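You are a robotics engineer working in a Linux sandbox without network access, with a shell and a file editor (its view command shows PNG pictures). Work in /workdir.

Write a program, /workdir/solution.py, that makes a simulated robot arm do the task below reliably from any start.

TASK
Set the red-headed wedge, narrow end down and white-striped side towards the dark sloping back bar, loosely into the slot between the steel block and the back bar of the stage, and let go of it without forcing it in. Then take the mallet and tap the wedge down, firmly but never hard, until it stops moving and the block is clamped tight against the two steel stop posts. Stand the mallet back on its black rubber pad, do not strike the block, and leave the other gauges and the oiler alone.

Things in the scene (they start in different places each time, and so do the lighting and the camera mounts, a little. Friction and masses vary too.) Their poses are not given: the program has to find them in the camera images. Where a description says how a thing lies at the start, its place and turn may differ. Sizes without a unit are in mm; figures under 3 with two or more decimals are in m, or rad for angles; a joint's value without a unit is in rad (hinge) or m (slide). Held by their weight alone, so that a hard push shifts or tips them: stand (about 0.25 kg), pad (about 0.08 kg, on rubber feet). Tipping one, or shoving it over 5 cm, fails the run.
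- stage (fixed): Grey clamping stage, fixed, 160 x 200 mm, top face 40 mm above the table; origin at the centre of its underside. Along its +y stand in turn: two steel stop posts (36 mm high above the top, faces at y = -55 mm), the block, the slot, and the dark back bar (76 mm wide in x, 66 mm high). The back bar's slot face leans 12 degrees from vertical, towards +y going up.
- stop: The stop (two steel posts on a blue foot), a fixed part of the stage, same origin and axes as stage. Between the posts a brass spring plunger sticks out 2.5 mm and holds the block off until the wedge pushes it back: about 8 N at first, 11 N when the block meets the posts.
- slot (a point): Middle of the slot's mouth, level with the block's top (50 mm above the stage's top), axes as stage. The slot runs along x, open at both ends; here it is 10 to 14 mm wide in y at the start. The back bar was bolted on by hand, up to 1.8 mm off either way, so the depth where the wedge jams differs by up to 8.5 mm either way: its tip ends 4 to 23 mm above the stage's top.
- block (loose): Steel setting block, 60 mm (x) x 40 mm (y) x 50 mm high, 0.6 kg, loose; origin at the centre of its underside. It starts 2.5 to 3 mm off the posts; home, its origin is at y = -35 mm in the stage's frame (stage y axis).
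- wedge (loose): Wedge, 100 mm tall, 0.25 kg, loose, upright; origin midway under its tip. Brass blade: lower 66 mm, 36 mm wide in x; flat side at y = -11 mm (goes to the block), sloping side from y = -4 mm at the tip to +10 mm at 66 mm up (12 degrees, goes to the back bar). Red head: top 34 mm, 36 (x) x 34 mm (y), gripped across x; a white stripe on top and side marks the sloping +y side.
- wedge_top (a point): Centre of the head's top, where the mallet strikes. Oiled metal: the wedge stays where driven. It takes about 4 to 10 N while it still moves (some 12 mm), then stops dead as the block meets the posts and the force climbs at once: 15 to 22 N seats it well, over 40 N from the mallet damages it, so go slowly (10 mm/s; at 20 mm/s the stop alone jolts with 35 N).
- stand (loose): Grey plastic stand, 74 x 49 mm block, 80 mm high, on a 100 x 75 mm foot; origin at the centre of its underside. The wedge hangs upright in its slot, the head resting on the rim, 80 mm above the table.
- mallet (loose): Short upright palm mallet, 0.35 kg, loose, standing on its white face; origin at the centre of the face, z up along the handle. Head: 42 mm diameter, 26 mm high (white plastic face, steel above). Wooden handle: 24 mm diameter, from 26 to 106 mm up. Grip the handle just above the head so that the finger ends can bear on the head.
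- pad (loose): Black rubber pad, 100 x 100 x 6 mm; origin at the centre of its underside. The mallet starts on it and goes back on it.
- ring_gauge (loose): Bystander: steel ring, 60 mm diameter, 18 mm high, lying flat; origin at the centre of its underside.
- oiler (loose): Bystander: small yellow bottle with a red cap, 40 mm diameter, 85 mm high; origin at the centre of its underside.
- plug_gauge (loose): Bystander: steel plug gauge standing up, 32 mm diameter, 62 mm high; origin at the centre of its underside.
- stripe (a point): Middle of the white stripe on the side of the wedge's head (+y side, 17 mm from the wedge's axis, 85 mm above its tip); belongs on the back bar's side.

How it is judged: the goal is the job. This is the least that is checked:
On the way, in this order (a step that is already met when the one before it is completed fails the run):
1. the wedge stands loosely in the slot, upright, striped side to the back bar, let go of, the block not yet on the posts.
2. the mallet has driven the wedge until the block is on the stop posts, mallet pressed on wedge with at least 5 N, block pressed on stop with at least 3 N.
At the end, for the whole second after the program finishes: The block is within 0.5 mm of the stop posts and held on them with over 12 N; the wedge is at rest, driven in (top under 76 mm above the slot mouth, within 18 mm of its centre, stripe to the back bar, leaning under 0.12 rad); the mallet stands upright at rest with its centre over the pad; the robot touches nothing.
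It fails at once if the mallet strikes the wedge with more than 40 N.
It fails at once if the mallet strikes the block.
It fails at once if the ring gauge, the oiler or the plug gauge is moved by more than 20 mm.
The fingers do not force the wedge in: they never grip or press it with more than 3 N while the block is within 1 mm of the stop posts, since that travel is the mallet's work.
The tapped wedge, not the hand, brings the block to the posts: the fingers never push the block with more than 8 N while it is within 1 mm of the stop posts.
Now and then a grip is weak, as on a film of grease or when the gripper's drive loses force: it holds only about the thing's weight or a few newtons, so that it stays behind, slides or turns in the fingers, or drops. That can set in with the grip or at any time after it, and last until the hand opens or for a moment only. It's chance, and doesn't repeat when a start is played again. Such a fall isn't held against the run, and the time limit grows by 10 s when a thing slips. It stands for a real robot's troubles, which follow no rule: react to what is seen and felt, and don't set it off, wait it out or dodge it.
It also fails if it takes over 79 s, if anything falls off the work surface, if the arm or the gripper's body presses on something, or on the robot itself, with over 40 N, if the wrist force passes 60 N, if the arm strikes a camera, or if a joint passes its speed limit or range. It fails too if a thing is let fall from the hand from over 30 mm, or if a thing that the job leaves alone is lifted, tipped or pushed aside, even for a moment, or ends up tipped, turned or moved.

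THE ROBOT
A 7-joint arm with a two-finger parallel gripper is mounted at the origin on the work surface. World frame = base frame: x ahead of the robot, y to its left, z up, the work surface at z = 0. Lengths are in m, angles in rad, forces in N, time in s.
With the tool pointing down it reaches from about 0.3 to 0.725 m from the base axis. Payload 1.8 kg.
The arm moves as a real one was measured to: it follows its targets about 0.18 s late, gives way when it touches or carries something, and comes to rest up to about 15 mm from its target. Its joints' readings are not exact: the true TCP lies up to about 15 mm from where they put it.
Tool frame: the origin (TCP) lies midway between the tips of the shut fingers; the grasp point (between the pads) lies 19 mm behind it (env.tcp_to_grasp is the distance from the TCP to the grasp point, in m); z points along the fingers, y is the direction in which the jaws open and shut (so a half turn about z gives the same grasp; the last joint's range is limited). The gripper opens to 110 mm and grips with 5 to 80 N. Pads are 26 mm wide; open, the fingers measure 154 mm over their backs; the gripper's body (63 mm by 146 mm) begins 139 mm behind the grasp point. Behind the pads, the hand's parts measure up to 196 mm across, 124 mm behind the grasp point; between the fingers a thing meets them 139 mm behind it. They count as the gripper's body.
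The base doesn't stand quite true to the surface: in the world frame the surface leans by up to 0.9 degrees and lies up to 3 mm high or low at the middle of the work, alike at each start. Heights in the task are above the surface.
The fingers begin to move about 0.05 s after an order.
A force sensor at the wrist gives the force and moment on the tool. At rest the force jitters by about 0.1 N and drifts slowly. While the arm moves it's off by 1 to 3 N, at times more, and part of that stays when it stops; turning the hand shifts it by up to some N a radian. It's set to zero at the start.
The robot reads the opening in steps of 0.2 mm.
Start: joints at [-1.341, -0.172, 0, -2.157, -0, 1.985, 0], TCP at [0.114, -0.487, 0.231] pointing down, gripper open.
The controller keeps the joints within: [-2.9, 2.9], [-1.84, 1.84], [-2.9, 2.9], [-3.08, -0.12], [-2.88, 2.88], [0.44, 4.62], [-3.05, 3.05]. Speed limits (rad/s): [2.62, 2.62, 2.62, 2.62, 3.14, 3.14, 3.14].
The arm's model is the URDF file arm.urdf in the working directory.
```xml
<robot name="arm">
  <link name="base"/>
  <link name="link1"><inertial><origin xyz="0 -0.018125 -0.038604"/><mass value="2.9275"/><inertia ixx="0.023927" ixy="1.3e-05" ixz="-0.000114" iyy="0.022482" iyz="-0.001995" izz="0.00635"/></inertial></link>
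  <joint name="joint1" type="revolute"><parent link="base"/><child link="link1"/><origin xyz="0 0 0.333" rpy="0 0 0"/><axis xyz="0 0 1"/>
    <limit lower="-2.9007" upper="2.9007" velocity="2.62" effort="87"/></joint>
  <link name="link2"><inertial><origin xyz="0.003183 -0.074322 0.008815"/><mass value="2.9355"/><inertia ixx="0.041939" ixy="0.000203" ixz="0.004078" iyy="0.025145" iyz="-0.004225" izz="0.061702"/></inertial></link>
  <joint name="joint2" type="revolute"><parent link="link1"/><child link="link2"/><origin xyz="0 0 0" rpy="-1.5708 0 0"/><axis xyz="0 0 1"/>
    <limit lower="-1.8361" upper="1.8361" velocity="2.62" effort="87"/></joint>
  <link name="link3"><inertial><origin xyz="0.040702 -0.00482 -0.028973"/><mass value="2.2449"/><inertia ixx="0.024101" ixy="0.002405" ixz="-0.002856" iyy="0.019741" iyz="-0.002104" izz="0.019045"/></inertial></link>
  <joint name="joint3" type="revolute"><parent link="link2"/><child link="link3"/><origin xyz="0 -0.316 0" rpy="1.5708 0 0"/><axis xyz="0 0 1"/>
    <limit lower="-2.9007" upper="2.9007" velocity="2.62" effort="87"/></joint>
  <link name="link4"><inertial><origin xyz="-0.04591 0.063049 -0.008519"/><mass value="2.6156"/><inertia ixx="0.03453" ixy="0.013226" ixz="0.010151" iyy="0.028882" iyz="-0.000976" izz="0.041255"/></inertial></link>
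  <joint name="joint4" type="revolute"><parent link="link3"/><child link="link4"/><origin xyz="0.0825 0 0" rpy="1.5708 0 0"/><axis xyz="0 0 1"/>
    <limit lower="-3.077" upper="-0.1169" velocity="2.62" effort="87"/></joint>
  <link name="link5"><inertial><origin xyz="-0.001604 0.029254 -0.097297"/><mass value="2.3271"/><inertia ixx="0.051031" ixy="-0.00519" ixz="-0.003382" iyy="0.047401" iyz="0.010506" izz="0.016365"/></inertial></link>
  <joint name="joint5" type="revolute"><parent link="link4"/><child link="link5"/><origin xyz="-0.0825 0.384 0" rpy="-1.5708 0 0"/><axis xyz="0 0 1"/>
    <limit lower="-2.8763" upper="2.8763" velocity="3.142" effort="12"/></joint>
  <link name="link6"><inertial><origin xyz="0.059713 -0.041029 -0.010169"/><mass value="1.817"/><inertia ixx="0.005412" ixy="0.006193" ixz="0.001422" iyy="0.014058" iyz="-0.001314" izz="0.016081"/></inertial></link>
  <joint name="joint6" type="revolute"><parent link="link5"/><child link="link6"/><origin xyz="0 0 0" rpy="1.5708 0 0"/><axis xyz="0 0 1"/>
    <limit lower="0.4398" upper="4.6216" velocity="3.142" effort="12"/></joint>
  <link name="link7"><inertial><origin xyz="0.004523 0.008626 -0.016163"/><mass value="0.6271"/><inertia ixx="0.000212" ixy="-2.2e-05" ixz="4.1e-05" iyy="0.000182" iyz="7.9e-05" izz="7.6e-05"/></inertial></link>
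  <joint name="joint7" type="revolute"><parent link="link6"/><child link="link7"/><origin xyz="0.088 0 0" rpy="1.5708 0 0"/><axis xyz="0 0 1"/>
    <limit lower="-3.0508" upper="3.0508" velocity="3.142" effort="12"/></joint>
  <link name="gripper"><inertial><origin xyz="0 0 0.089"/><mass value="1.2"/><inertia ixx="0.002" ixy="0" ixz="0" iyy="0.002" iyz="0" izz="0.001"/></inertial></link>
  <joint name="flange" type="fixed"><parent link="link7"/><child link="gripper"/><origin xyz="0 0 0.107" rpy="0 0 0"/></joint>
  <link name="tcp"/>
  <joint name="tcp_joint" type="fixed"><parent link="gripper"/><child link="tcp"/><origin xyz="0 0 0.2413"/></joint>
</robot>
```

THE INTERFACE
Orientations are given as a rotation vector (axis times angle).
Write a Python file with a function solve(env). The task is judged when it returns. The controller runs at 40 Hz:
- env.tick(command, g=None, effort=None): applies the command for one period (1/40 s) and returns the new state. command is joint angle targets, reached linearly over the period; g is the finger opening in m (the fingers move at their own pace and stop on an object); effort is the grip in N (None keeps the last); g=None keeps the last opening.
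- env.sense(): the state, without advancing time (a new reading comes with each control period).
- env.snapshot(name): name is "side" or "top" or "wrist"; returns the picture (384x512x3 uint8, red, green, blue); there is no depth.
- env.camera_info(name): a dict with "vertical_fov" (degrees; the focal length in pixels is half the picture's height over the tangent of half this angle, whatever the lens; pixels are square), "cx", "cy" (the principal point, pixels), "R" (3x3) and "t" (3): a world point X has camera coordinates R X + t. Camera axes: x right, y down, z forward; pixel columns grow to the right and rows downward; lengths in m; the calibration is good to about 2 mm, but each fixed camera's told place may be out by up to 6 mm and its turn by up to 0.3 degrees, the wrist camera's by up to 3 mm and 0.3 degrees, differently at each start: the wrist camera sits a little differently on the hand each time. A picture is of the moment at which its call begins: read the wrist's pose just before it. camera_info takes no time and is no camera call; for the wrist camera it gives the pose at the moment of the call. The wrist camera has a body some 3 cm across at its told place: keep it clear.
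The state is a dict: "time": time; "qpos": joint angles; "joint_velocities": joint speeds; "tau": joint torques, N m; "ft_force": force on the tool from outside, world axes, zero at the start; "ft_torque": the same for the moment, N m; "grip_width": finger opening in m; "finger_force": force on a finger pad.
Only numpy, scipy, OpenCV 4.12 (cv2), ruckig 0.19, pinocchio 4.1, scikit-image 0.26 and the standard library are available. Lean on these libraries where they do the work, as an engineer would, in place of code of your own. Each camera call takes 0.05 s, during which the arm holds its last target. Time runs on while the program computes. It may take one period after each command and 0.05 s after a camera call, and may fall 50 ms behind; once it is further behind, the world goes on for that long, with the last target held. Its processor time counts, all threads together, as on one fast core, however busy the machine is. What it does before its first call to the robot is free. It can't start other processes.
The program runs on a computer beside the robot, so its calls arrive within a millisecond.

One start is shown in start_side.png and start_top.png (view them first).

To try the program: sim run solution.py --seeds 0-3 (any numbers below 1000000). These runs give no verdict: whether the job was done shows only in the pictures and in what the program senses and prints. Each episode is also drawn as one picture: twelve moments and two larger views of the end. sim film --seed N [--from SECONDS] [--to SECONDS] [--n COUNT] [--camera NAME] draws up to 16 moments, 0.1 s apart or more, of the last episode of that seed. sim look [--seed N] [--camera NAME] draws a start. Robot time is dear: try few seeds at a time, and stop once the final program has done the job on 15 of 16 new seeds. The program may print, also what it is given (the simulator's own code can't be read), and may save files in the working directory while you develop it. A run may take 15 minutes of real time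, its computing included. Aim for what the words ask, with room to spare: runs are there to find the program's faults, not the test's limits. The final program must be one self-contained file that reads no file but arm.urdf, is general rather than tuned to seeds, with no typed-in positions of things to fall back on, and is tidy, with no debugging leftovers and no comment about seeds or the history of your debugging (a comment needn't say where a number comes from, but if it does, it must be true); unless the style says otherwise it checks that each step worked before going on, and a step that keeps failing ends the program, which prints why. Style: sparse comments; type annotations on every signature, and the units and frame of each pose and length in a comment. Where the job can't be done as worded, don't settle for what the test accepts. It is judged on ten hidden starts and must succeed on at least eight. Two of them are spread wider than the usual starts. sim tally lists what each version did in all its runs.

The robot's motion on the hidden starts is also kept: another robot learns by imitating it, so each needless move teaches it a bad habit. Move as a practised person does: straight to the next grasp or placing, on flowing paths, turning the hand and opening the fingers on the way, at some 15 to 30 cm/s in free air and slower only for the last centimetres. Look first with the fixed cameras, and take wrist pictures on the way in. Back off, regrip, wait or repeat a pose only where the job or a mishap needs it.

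View /workdir/start_side.png

View /workdir/start_top.png

```bash
cd /workdir; ls -la; sim --help; nproc; python -V; python -c "import matplotlib; print(matplotlib.__version__)"; pip list 2>/dev/null
```

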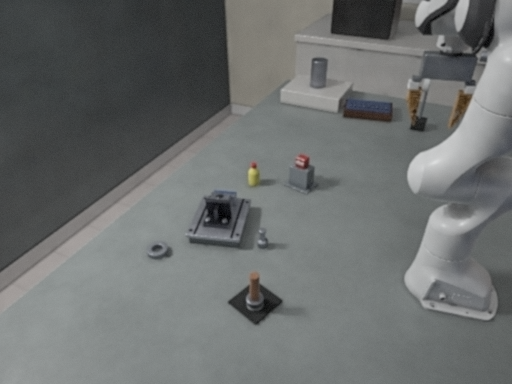

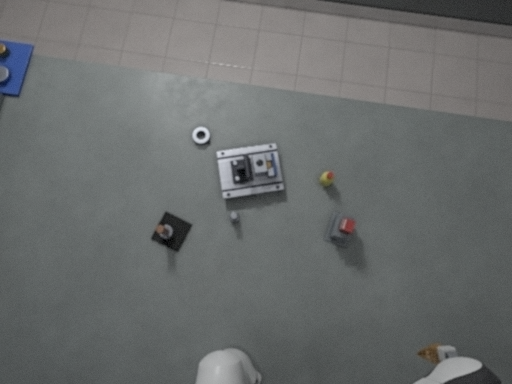

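```text
total 476
drwxr-xr-x  3 agent agent   4096 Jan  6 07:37 .
drwxr-xr-x 23 root  root    4096 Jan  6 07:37 ..
-rw-r--r--  1 agent agent   3548 Jan  1  1970 arm.urdf
drwxr-xr-x  2 agent agent   4096 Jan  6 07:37 pics
-rw-r--r--  1 agent agent 231405 Jan  1  1970 start_side.png
-rw-r--r--  1 agent agent 233790 Jan  1  1970 start_top.png
usage: sim [-h] {run,look,film,tally} ...

positional arguments:
  {run,look,film,tally}

options:
  -h, --help            show this help message and exit
4
Python 3.13.15
Traceback (most recent call last):
  File "<string>", line 1, in <module>
    import matplotlib; print(matplotlib.__version__)
    ^^^^^^^^^^^^^^^^^
ModuleNotFoundError: No module named 'matplotlib'
```

```bash
cd /workdir; for c in run look film tally; do sim $c --help; done; ls pics; cat arm.urdf | head -5; sim tally
```

```text
usage: sim run [-h] [--seeds SEEDS] [--film] program

positional arguments:
  program

options:
  -h, --help     show this help message and exit
  --seeds SEEDS
  --film
usage: sim look [-h] [--seed SEED] [--camera CAMERA]

options:
  -h, --help       show this help message and exit
  --seed SEED
  --camera CAMERA
usage: sim film [-h] [--seed SEED] [--from START] [--to STOP] [--n N]
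                [--camera CAMERA]

options:
  -h, --help       show this help message and exit
  --seed SEED
  --from START
  --to STOP
  --n N
  --camera CAMERA
usage: sim tally [-h] [program]

positional arguments:
  program

options:
  -h, --help  show this help message and exit
<robot name="arm">
  <link name="base"/>
  <link name="link1"><inertial><origin xyz="0 -0.018125 -0.038604"/><mass value="2.9275"/><inertia ixx="0.023927" ixy="1.3e-05" ixz="-0.000114" iyy="0.022482" iyz="-0.001995" izz="0.00635"/></inertial></link>
  <joint name="joint1" type="revolute"><parent link="base"/><child link="link1"/><origin xyz="0 0 0.333" rpy="0 0 0"/><axis xyz="0 0 1"/>
    <limit lower="-2.9007" upper="2.9007" velocity="2.62" effort="87"/></joint>
no runs yet
```

```bash
cd /workdir; mkdir -p data dev; cat > dev/grab.py <<'E'
import numpy as np, pickle, time, os, glob
def solve(env):
    d={}
    s=env.sense()
    d['state']=s
    for n in ('side','top','wrist'):
        d[n+'_info']=env.camera_info(n)
        d[n]=[env.snapshot(n) for _ in range(3)]
    print(s, env.tcp_to_grasp, [a for a in dir(env) if not a.startswith('_')])
    for n in ('side','top','wrist'): print(n,d[n+'_info'])
    k=len(glob.glob('/workdir/data/start_*.pkl'))
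    pickle.dump(d,open('/workdir/data/start_%d_%d.pkl'%(time.time()*1000%1e9,os.getpid()),'wb'))
E
time sim run dev/grab.py --seeds 0-1; ls data pics; sim look --seed 2; sim look --seed 2 --camera wrist
```

```text
seed 0: ran (1.75 s)
  peaks (forces smoothed over 0.04 s; joint_speed as a share of its limit): {'wrist_N': 0.11, 'joint_speed': 0.0}
  printed:
    {'time': 0.0, 'qpos': array([-1.34100771e+00, -1.73116245e-01,  1.45354574e-05, -2.15596558e+00,
           -3.35966439e-08,  1.98499452e+00,  1.42256601e-05]), 'joint_velocities': array([-2.76779726e-03, -1.56494438e-03, -2.34102867e-03,  1.46485797e-05,
            1.51770590e-03,  4.42783830e-03,  1.73351287e-04]), 'tau': array([  0.37707019, -26.72109387,   0.25559691,  24.8281426 ,
             0.75904536,   2.55689999,   0.13248359]), 'ft_force': array([0., 0., 0.]), 'ft_torque': array([-0.00248049, -0.00160448, -0.00373106]), 'finger_force': 0.0, 'grip_width': 0.11052600000000001} 0.0189 ['IKError', 'camera_info', 'sense', 'snapshot', 'tcp_to_grasp', 'tick']
    side {'vertical_fov': 51.17791782909642, 'cx': 259.0804806892233, 'cy': 199.17232051603725, 'R': array([[-0.88488197, -0.46488469,  0.02942983],
           [-0.29560041,  0.51158481, -0.8067846 ],
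           [ 0.36000595, -0.72260861, -0.59011228]]), 't': array([0.46683305, 0.23560488, 1.02323061])}
    top {'vertical_fov': 54.389045862066574, 'cx': 252.18648308363717, 'cy': 193.22838697116646, 'R': array([[-0.02601869, -0.999655  ,  0.00359354],
           [-0.98149016,  0.02486329, -0.18989174],
           [ 0.18973688, -0.00846776, -0.98179846]]), 't': array([-4.65492114e-04,  5.44093846e-01,  1.13040921e+00])}
    wrist {'vertical_fov': 68.06723519417136, 'cx': 256.54898786832183, 'cy': 190.96776326240823, 'R': array([[-0.97377893, -0.22749421,  0.00098966],
           [-0.22273183,  0.95426137,  0.19943861],
           [-0.04631552,  0.19398869, -0.97990982]]), 't': array([0.00376599, 0.46443029, 0.55713741])}
seed 1: ran (1.75 s)
  peaks (forces smoothed over 0.04 s; joint_speed as a share of its limit): {'wrist_N': 0.11, 'joint_speed': 0.0}
  printed:
    {'time': 0.0, 'qpos': array([-1.34099856e+00, -1.73107860e-01,  1.77556099e-06, -2.15597469e+00,
            2.55104606e-06,  1.98501872e+00, -3.85914453e-06]), 'joint_velocities': array([-0.0023731 , -0.00056255,  0.00280859,  0.00234967,  0.00185652,
            0.00237904,  0.00094664]), 'tau': array([  0.37780861, -26.71559927,   0.25823837,  24.83468331,
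             0.76393988,   2.5590103 ,   0.13239756]), 'ft_force': array([0., 0., 0.]), 'ft_torque': array([ 0.00368184, -0.00842389,  0.00249229]), 'finger_force': 0.0, 'grip_width': 0.11052600000000001} 0.0189 ['IKError', 'camera_info', 'sense', 'snapshot', 'tcp_to_grasp', 'tick']
    side {'vertical_fov': 51.17791782909642, 'cx': 259.0804806892233, 'cy': 199.17232051603725, 'R': array([[-0.89810614, -0.4397654 , -0.0034297 ],
           [-0.2597694 ,  0.5367718 , -0.80274274],
           [ 0.35485944, -0.72005725, -0.59631564]]), 't': array([0.4791514 , 0.21101808, 1.04554038])}
    top {'vertical_fov': 54.389045862066574, 'cx': 252.18648308363717, 'cy': 193.22838697116646, 'R': array([[-0.04069319, -0.99916561, -0.00348617],
           [-0.97943043,  0.04057909, -0.19765975],
           [ 0.19763629, -0.00462895, -0.98026449]]), 't': array([0.02286686, 0.53981994, 1.15030714])}
    wrist {'vertical_fov': 68.06723519417136, 'cx': 256.54898786832183, 'cy': 190.96776326240823, 'R': array([[-0.97377893, -0.22749421,  0.00098966],
           [-0.22273183,  0.95426137,  0.19943861],
           [-0.04631552,  0.19398869, -0.97990982]]), 't': array([0.00376694, 0.46443099, 0.55713507])}
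2 run
data:
start_221102785_943.pkl
start_221102815_944.pkl

pics:
picture: /workdir/pics/look_1.png
picture: /workdir/pics/look_2.png

real	0m2.640s
user	0m0.019s
sys	0m0.008s
```

View /workdir/pics/look_1.png

View /workdir/pics/look_2.png

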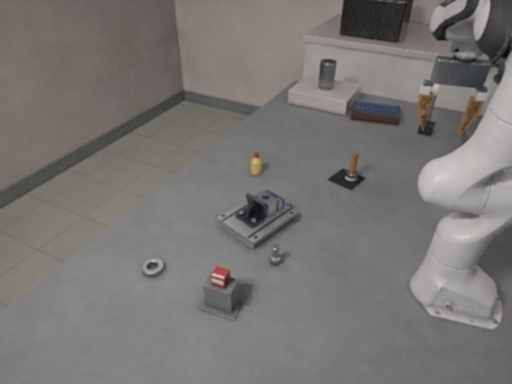

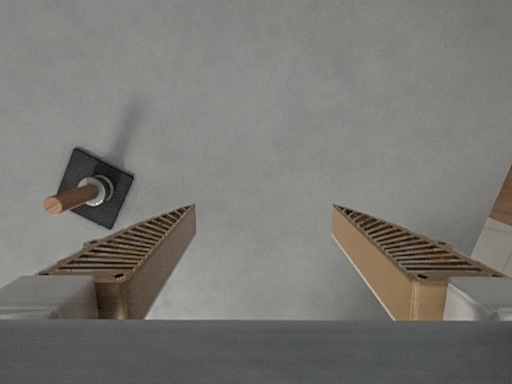

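```bash
cd /workdir; mkdir -p looks; for s in $(seq 0 23); do for c in top side; do f=$(sim look --seed $s --camera $c | sed 's/picture: //'); mv $f looks/${c}_$s.png; done; done
python - <<'E'
import cv2,numpy as np
for c in ('top','side'):
  for k in range(2):
    ims=[cv2.imread(f'/workdir/looks/{c}_{s}.png') for s in range(12*k,12*k+12)]
    m=np.vstack([np.hstack(ims[r*4:r*4+4]) for r in range(3)])
    cv2.imwrite(f'/workdir/pics/m_{c}{k}.png',m)
E
```

View /workdir/pics/m_top0.png

View /workdir/pics/m_top1.png

View /workdir/pics/m_side0.png

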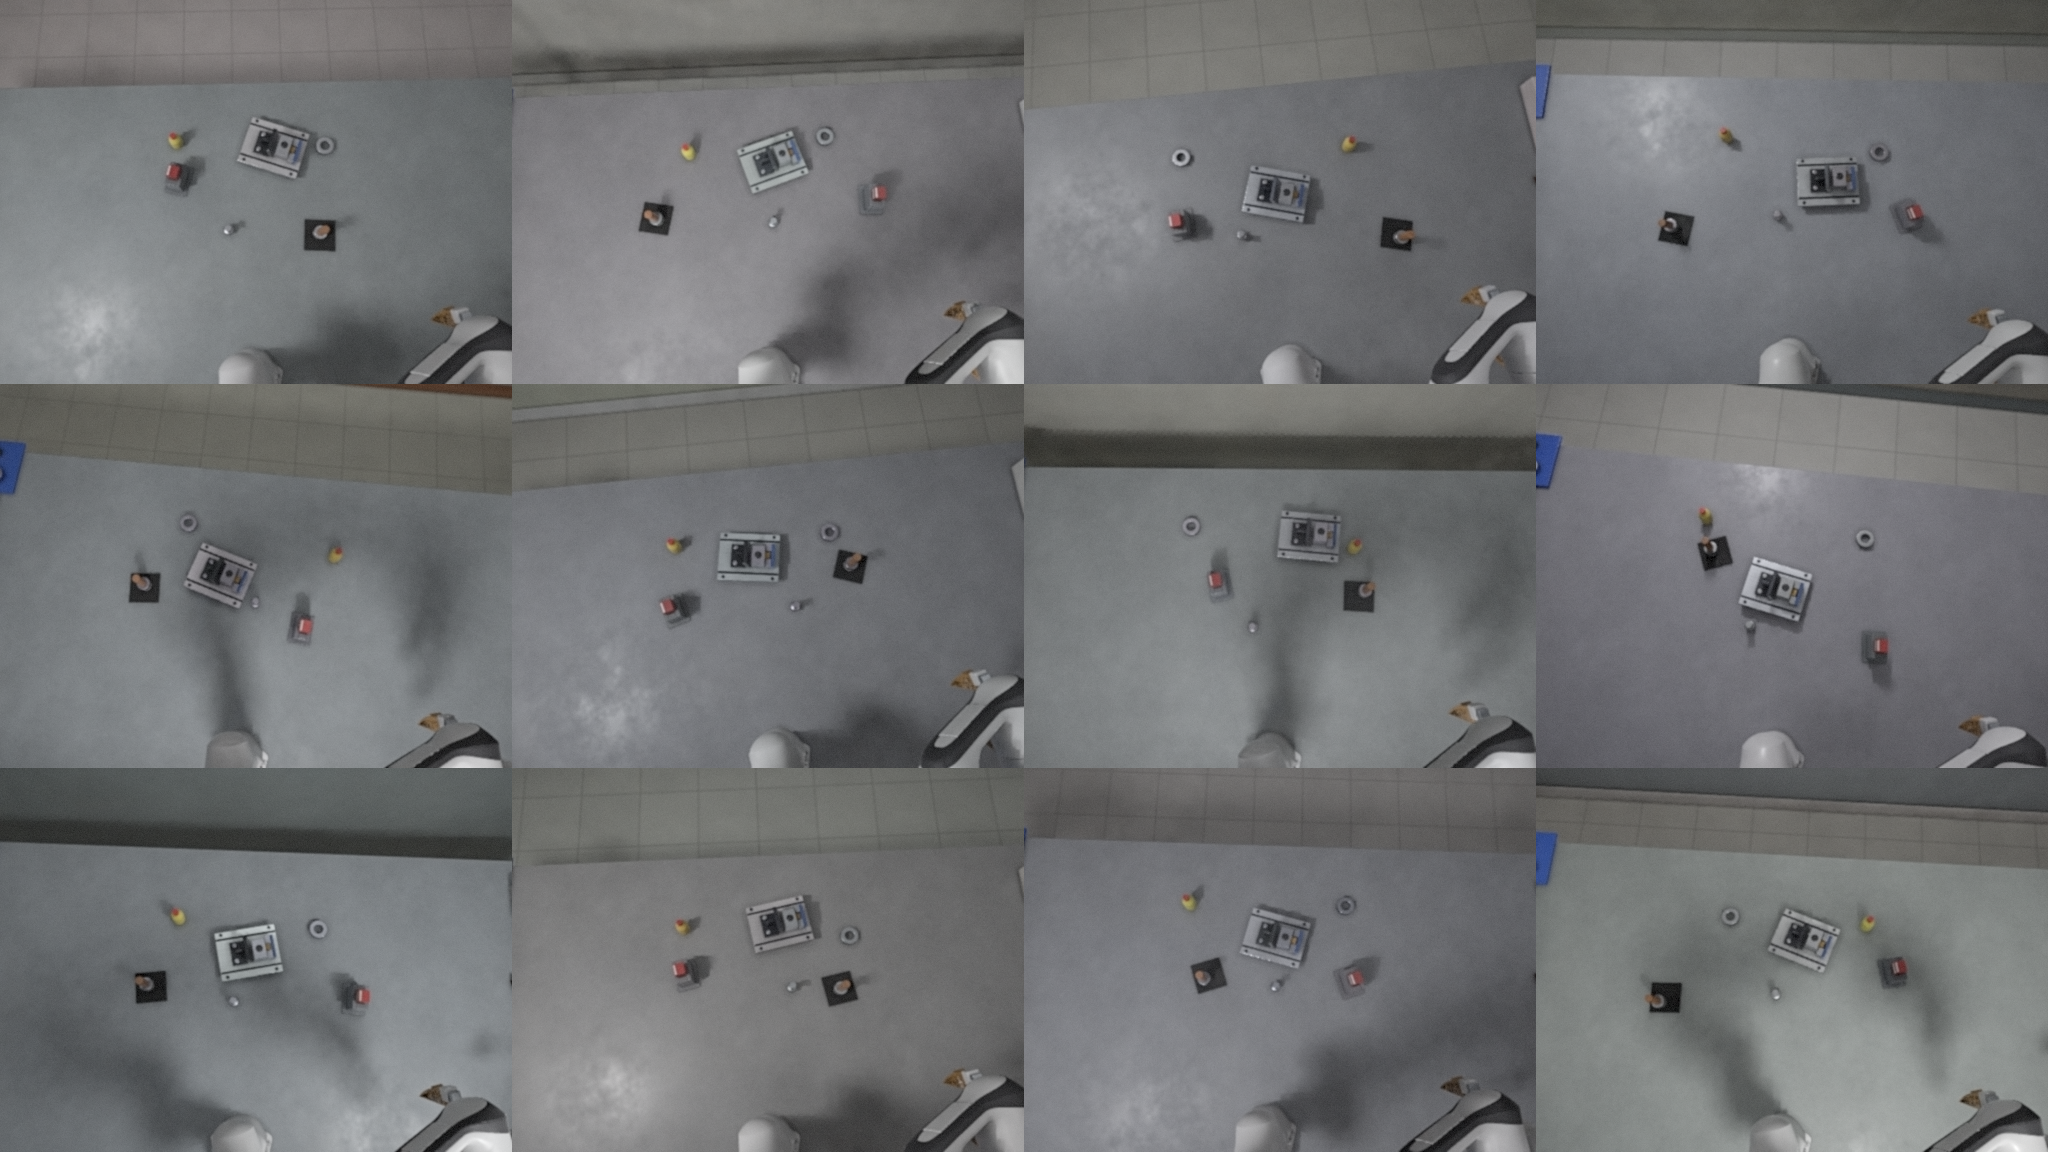

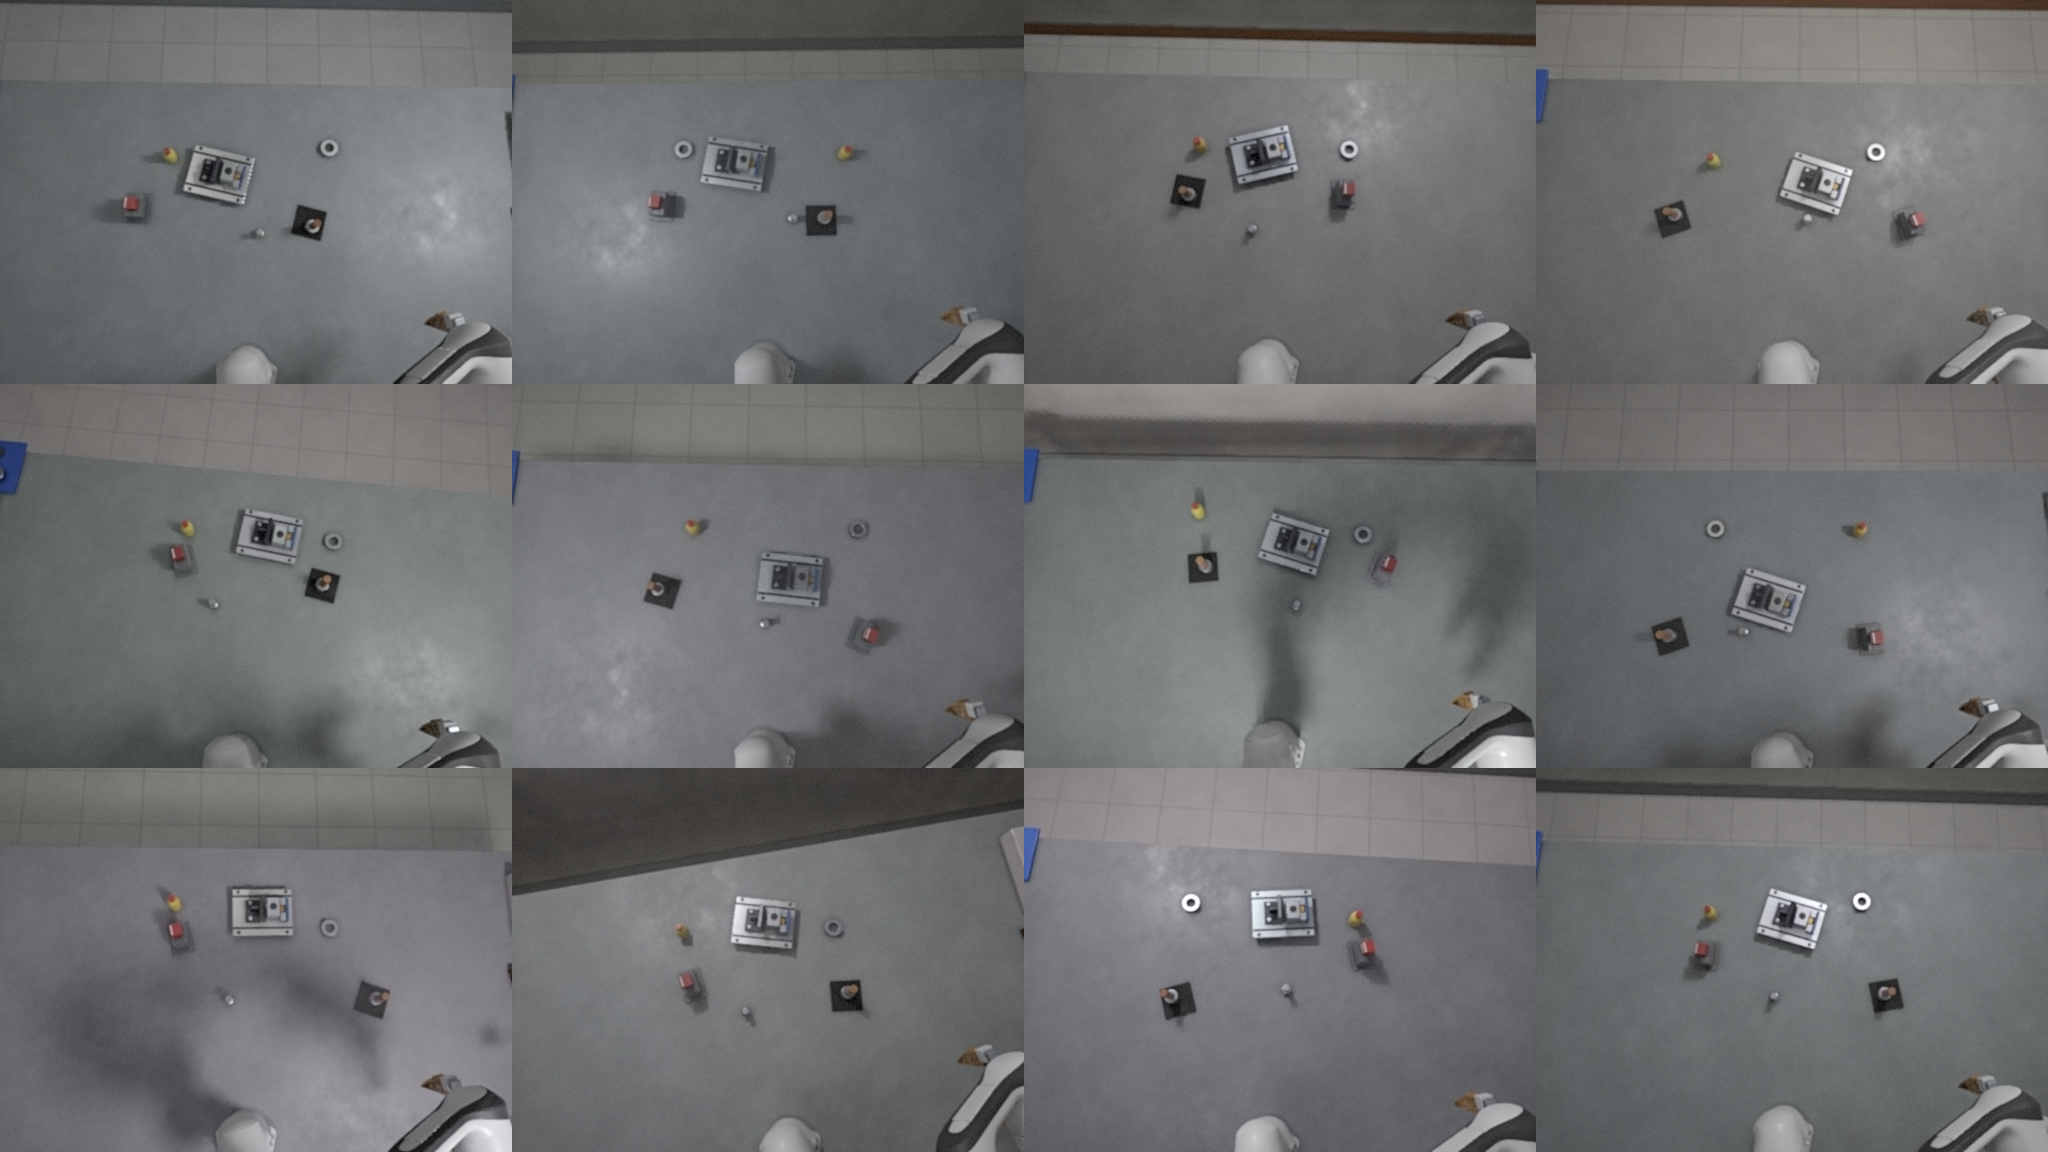

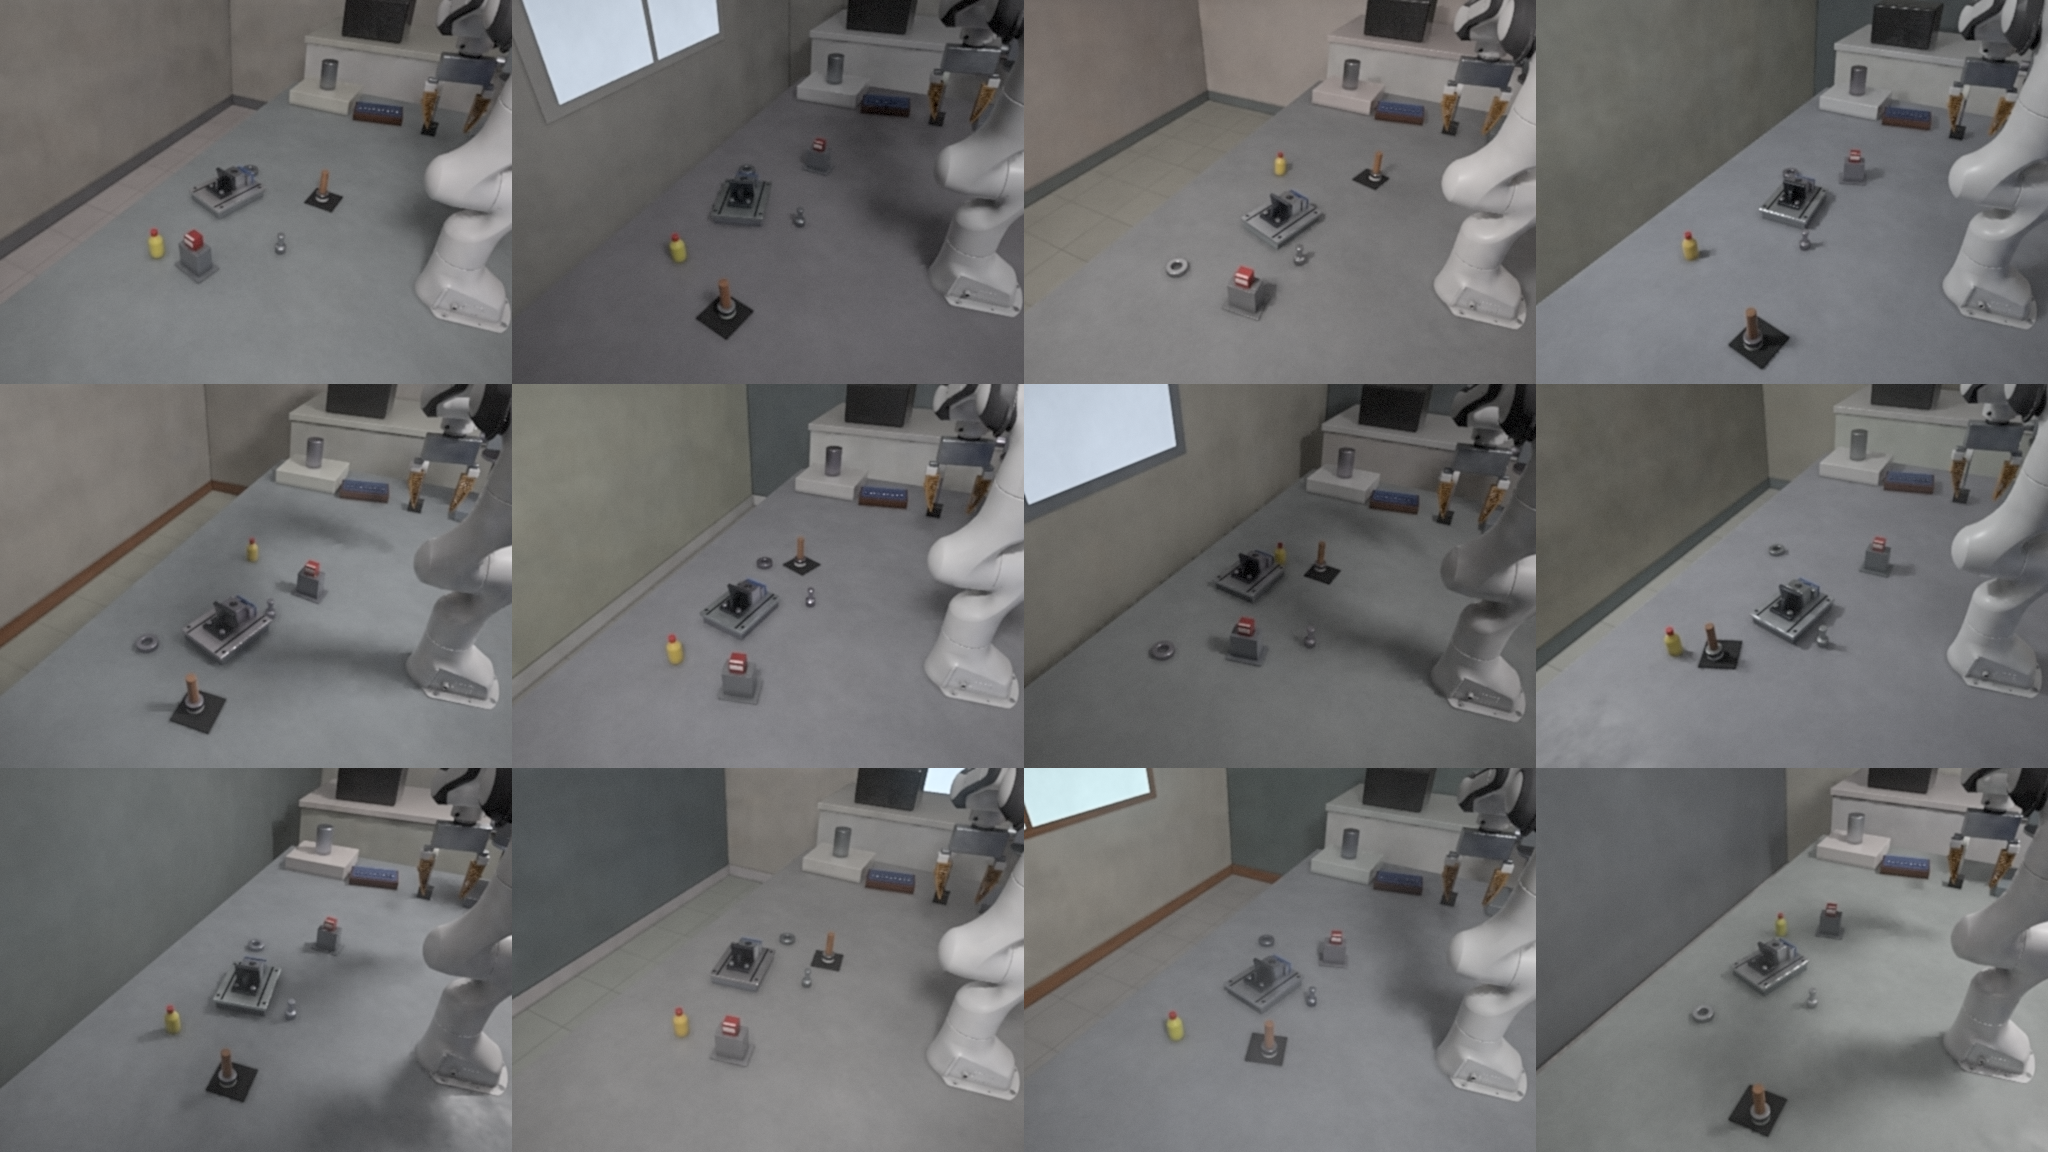

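```bash
cd /workdir; cat > dev/base.py <<'E'
import numpy as np, pickle, pinocchio as pin, cv2
from scipy.spatial.transform import Rotation as Rot
model=pin.buildModelFromUrdf('/workdir/arm.urdf'); data=model.createData(); TCP=model.getFrameId('tcp')
def fk(q):
    pin.framesForwardKinematics(model,data,np.asarray(q,float)); return data.oMf[TCP].homogeneous.copy()
def ik(T,q):
    q=q.copy()
    for _ in range(20):
        C=fk(q); e=np.r_[T[:3,3]-C[:3,3],pin.log3(T[:3,:3]@C[:3,:3].T)]
        J=pin.computeFrameJacobian(model,data,q,TCP,pin.LOCAL_WORLD_ALIGNED)
        Jp=J.T@np.linalg.inv(J@J.T+1e-6*np.eye(6))
        n=np.zeros(7); n[2]=-0.2*q[2]
        q+=Jp@e+(np.eye(7)-Jp@J)@n
        if np.abs(e).max()<1e-6:break
    return q
def down(p,yaw):
    T=np.eye(4); T[:3,3]=p
    c,s=np.cos(yaw),np.sin(yaw)
    T[:3,:3]=np.array([[c,s,0],[s,-c,0],[0,0,-1]]); return T
def K(info):
    f=192/np.tan(np.radians(info['vertical_fov'])/2); return np.array([[f,0,info['cx']],[0,f,info['cy']],[0,0,1]])
def back(info,uv,z):
    d=info['R'].T@np.linalg.solve(K(info),[uv[0],uv[1],1]); o=-info['R'].T@info['t']; return o+d*(z-o[2])/d[2]
def proj(info,X):
    P=(np.atleast_2d(X)@info['R'].T+info['t'])@K(info).T; return P[:,:2]/P[:,2:]
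E
cat > dev/explore.py <<'E'
import sys; sys.path.insert(0,'/workdir/dev')
from base import *
def solve(env):
    log=[];pics=[]
    top=env.camera_info('top')
    def snap(n,tag):
        s=env.sense(); i=env.camera_info(n); pics.append(dict(tag=tag,name=n,info=i,state=s,img=env.snapshot(n)))
    snap('top','start');snap('side','start');snap('wrist','start')
    q=env.sense()['qpos'].copy(); T=fk(q); print(T)
    cur=[T[:3,3].copy(),np.arctan2(T[1,0],T[0,0]),q]
    def go(p,yaw,dur,hold=0.8,g=None):
        p0,y0,q=cur; p=np.array(p)
        n=int(dur*40)
        for k in range(1,n+1+int(hold*40)):
            u=min(k/n,1); s=u**3*(10-15*u+6*u*u)
            q=ik(down(p0+(p-p0)*s,y0+(yaw-y0)*s),q)
            log.append((q.copy(),env.tick(q,g=g)))
        cur[:]=[p,yaw,q]
        print(np.round(p,4),'err',np.round((fk(log[-1][1]['qpos'])[:3,3]-p)*1e3,1),np.round(log[-1][1]['qpos']-q,4),np.round(log[-1][1]['ft_force'],2))
    w=back(top,(174,172),.114); st=back(top,(273,147),.04); m=back(top,(321,232),.02)
    print(w,st,m)
    y=-np.pi/2
    go([m[0],m[1],.22],y,2.0); snap('wrist','mallet22')
    go([m[0],m[1],.14],y,1); snap('wrist','mallet14')
    go([st[0],st[1],.22],y-.3,1.6); snap('wrist','stage22')
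    go([st[0],st[1],.135],y-.3,1); snap('wrist','stage135'); snap('top','stage135'); snap('side','stage135')
    go([st[0],st[1]-.06,.135],y-.3,1); snap('wrist','stage135b')
    go([st[0],st[1]+.1,.135],y-.3,1.2); snap('wrist','stage135c')
    go([w[0],w[1],.22],y-.2,1.5); snap('wrist','wedge22')
    go([w[0],w[1],.14],y-.2,1); snap('wrist','wedge14')
    go([w[0],w[1],.14],y-.2,.1,g=0.036); snap('wrist','g36')
    go([w[0],w[1],.14],y-.2,.1,g=0.0); snap('wrist','g0')
    pickle.dump(dict(log=log,pics=pics),open('/workdir/data/explore0.pkl','wb'))
E
sim run dev/explore.py --seeds 0
python - <<'E'
import pickle,cv2,numpy as np
d=pickle.load(open('/workdir/data/explore0.pkl','rb'))
for p in d['pics']:
    cv2.imwrite(f"/workdir/pics/e_{p['name']}_{p['tag']}.png",cv2.resize(p['img'][...,::-1],None,fx=3,fy=3,interpolation=cv2.INTER_CUBIC))
ims=[p['img'][...,::-1] for p in d['pics'][3:15]]
cv2.imwrite('/workdir/pics/m.png',np.vstack([np.hstack(ims[r*4:r*4+4]) for r in range(3)]))
E
```

View /workdir/pics/m.png

```text
seed 0: ran (20.55 s)
  peaks (forces smoothed over 0.04 s; joint_speed as a share of its limit): {'wrist_N': 1.49, 'joint_speed': 0.46}
  printed:
    [[ 2.27814744e-01 -9.73704369e-01  4.94379665e-04  1.14012124e-01]
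     [-9.73702051e-01 -2.27815280e-01 -2.12456527e-03 -4.87335656e-01]
     [ 2.18132573e-03  2.62879920e-06 -9.99997621e-01  2.32195471e-01]
     [ 0.00000000e+00  0.00000000e+00  0.00000000e+00  1.00000000e+00]]
    [0.60336518 0.22098498 0.114     ] [ 0.69875402 -0.08673286  0.04      ] [ 0.41860988 -0.23090158  0.02      ]
    [ 0.4186 -0.2309  0.22  ] err [-7.2  1.9  0.2] [-0.0197 -0.0229  0.0174 -0.0226 -0.      0.0004 -0.018 ] [ 0.24 -0.03 -0.29]
    [ 0.4186 -0.2309  0.14  ] err [-0.9 -1.1  2.5] [-0.0185  0.0034  0.0167  0.0127  0.     -0.0176 -0.0173] [ 0.38  0.08 -0.26]
    [ 0.6988 -0.0867  0.22  ] err [-4.4  0.6  0.5] [-0.0125 -0.0282  0.013  -0.0445  0.      0.0233 -0.0166] [ 0.27 -0.03 -0.37]
    [ 0.6988 -0.0867  0.135 ] err [0.4 0.6 0.6] [-0.0122  0.0109  0.013   0.0208  0.     -0.0184 -0.0164] [ 0.44 -0.12 -0.03]
    [ 0.6988 -0.1467  0.135 ] err [-8.2  2.1  1.8] [ 0.0048 -0.0254 -0.0043 -0.035   0.      0.0038  0.0271] [ 0.75 -0.1   0.09]
    [0.6988 0.0133 0.135 ] err [3.7 1.1 0. ] [-0.0043  0.0228  0.0058  0.0385  0.     -0.0239 -0.0143] [ 0.76 -0.03 -0.22]
    [0.6034 0.221  0.22  ] err [7.7 2.  0.1] [-0.0139  0.0199  0.0126  0.0274  0.     -0.0017 -0.0142] [ 0.45 -0.06  0.11]
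    [0.6034 0.221  0.14  ] err [ 0.2 -0.5  0.9] [-0.0139  0.009   0.0126  0.0181  0.     -0.0191 -0.0142] [ 0.33 -0.26 -0.14]
    [0.6034 0.221  0.14  ] err [ 0.2 -0.5  0.9] [-0.0139  0.009   0.0126  0.0181  0.     -0.0191 -0.0142] [ 0.3  -0.24 -0.13]
    [0.6034 0.221  0.14  ] err [ 0.2 -0.5  0.9] [-0.0139  0.009   0.0126  0.0181  0.     -0.0191 -0.0142] [ 0.53 -0.34 -0.23]
seed 0 drawn, picture: /workdir/pics/film_3_0.png
1 run
```

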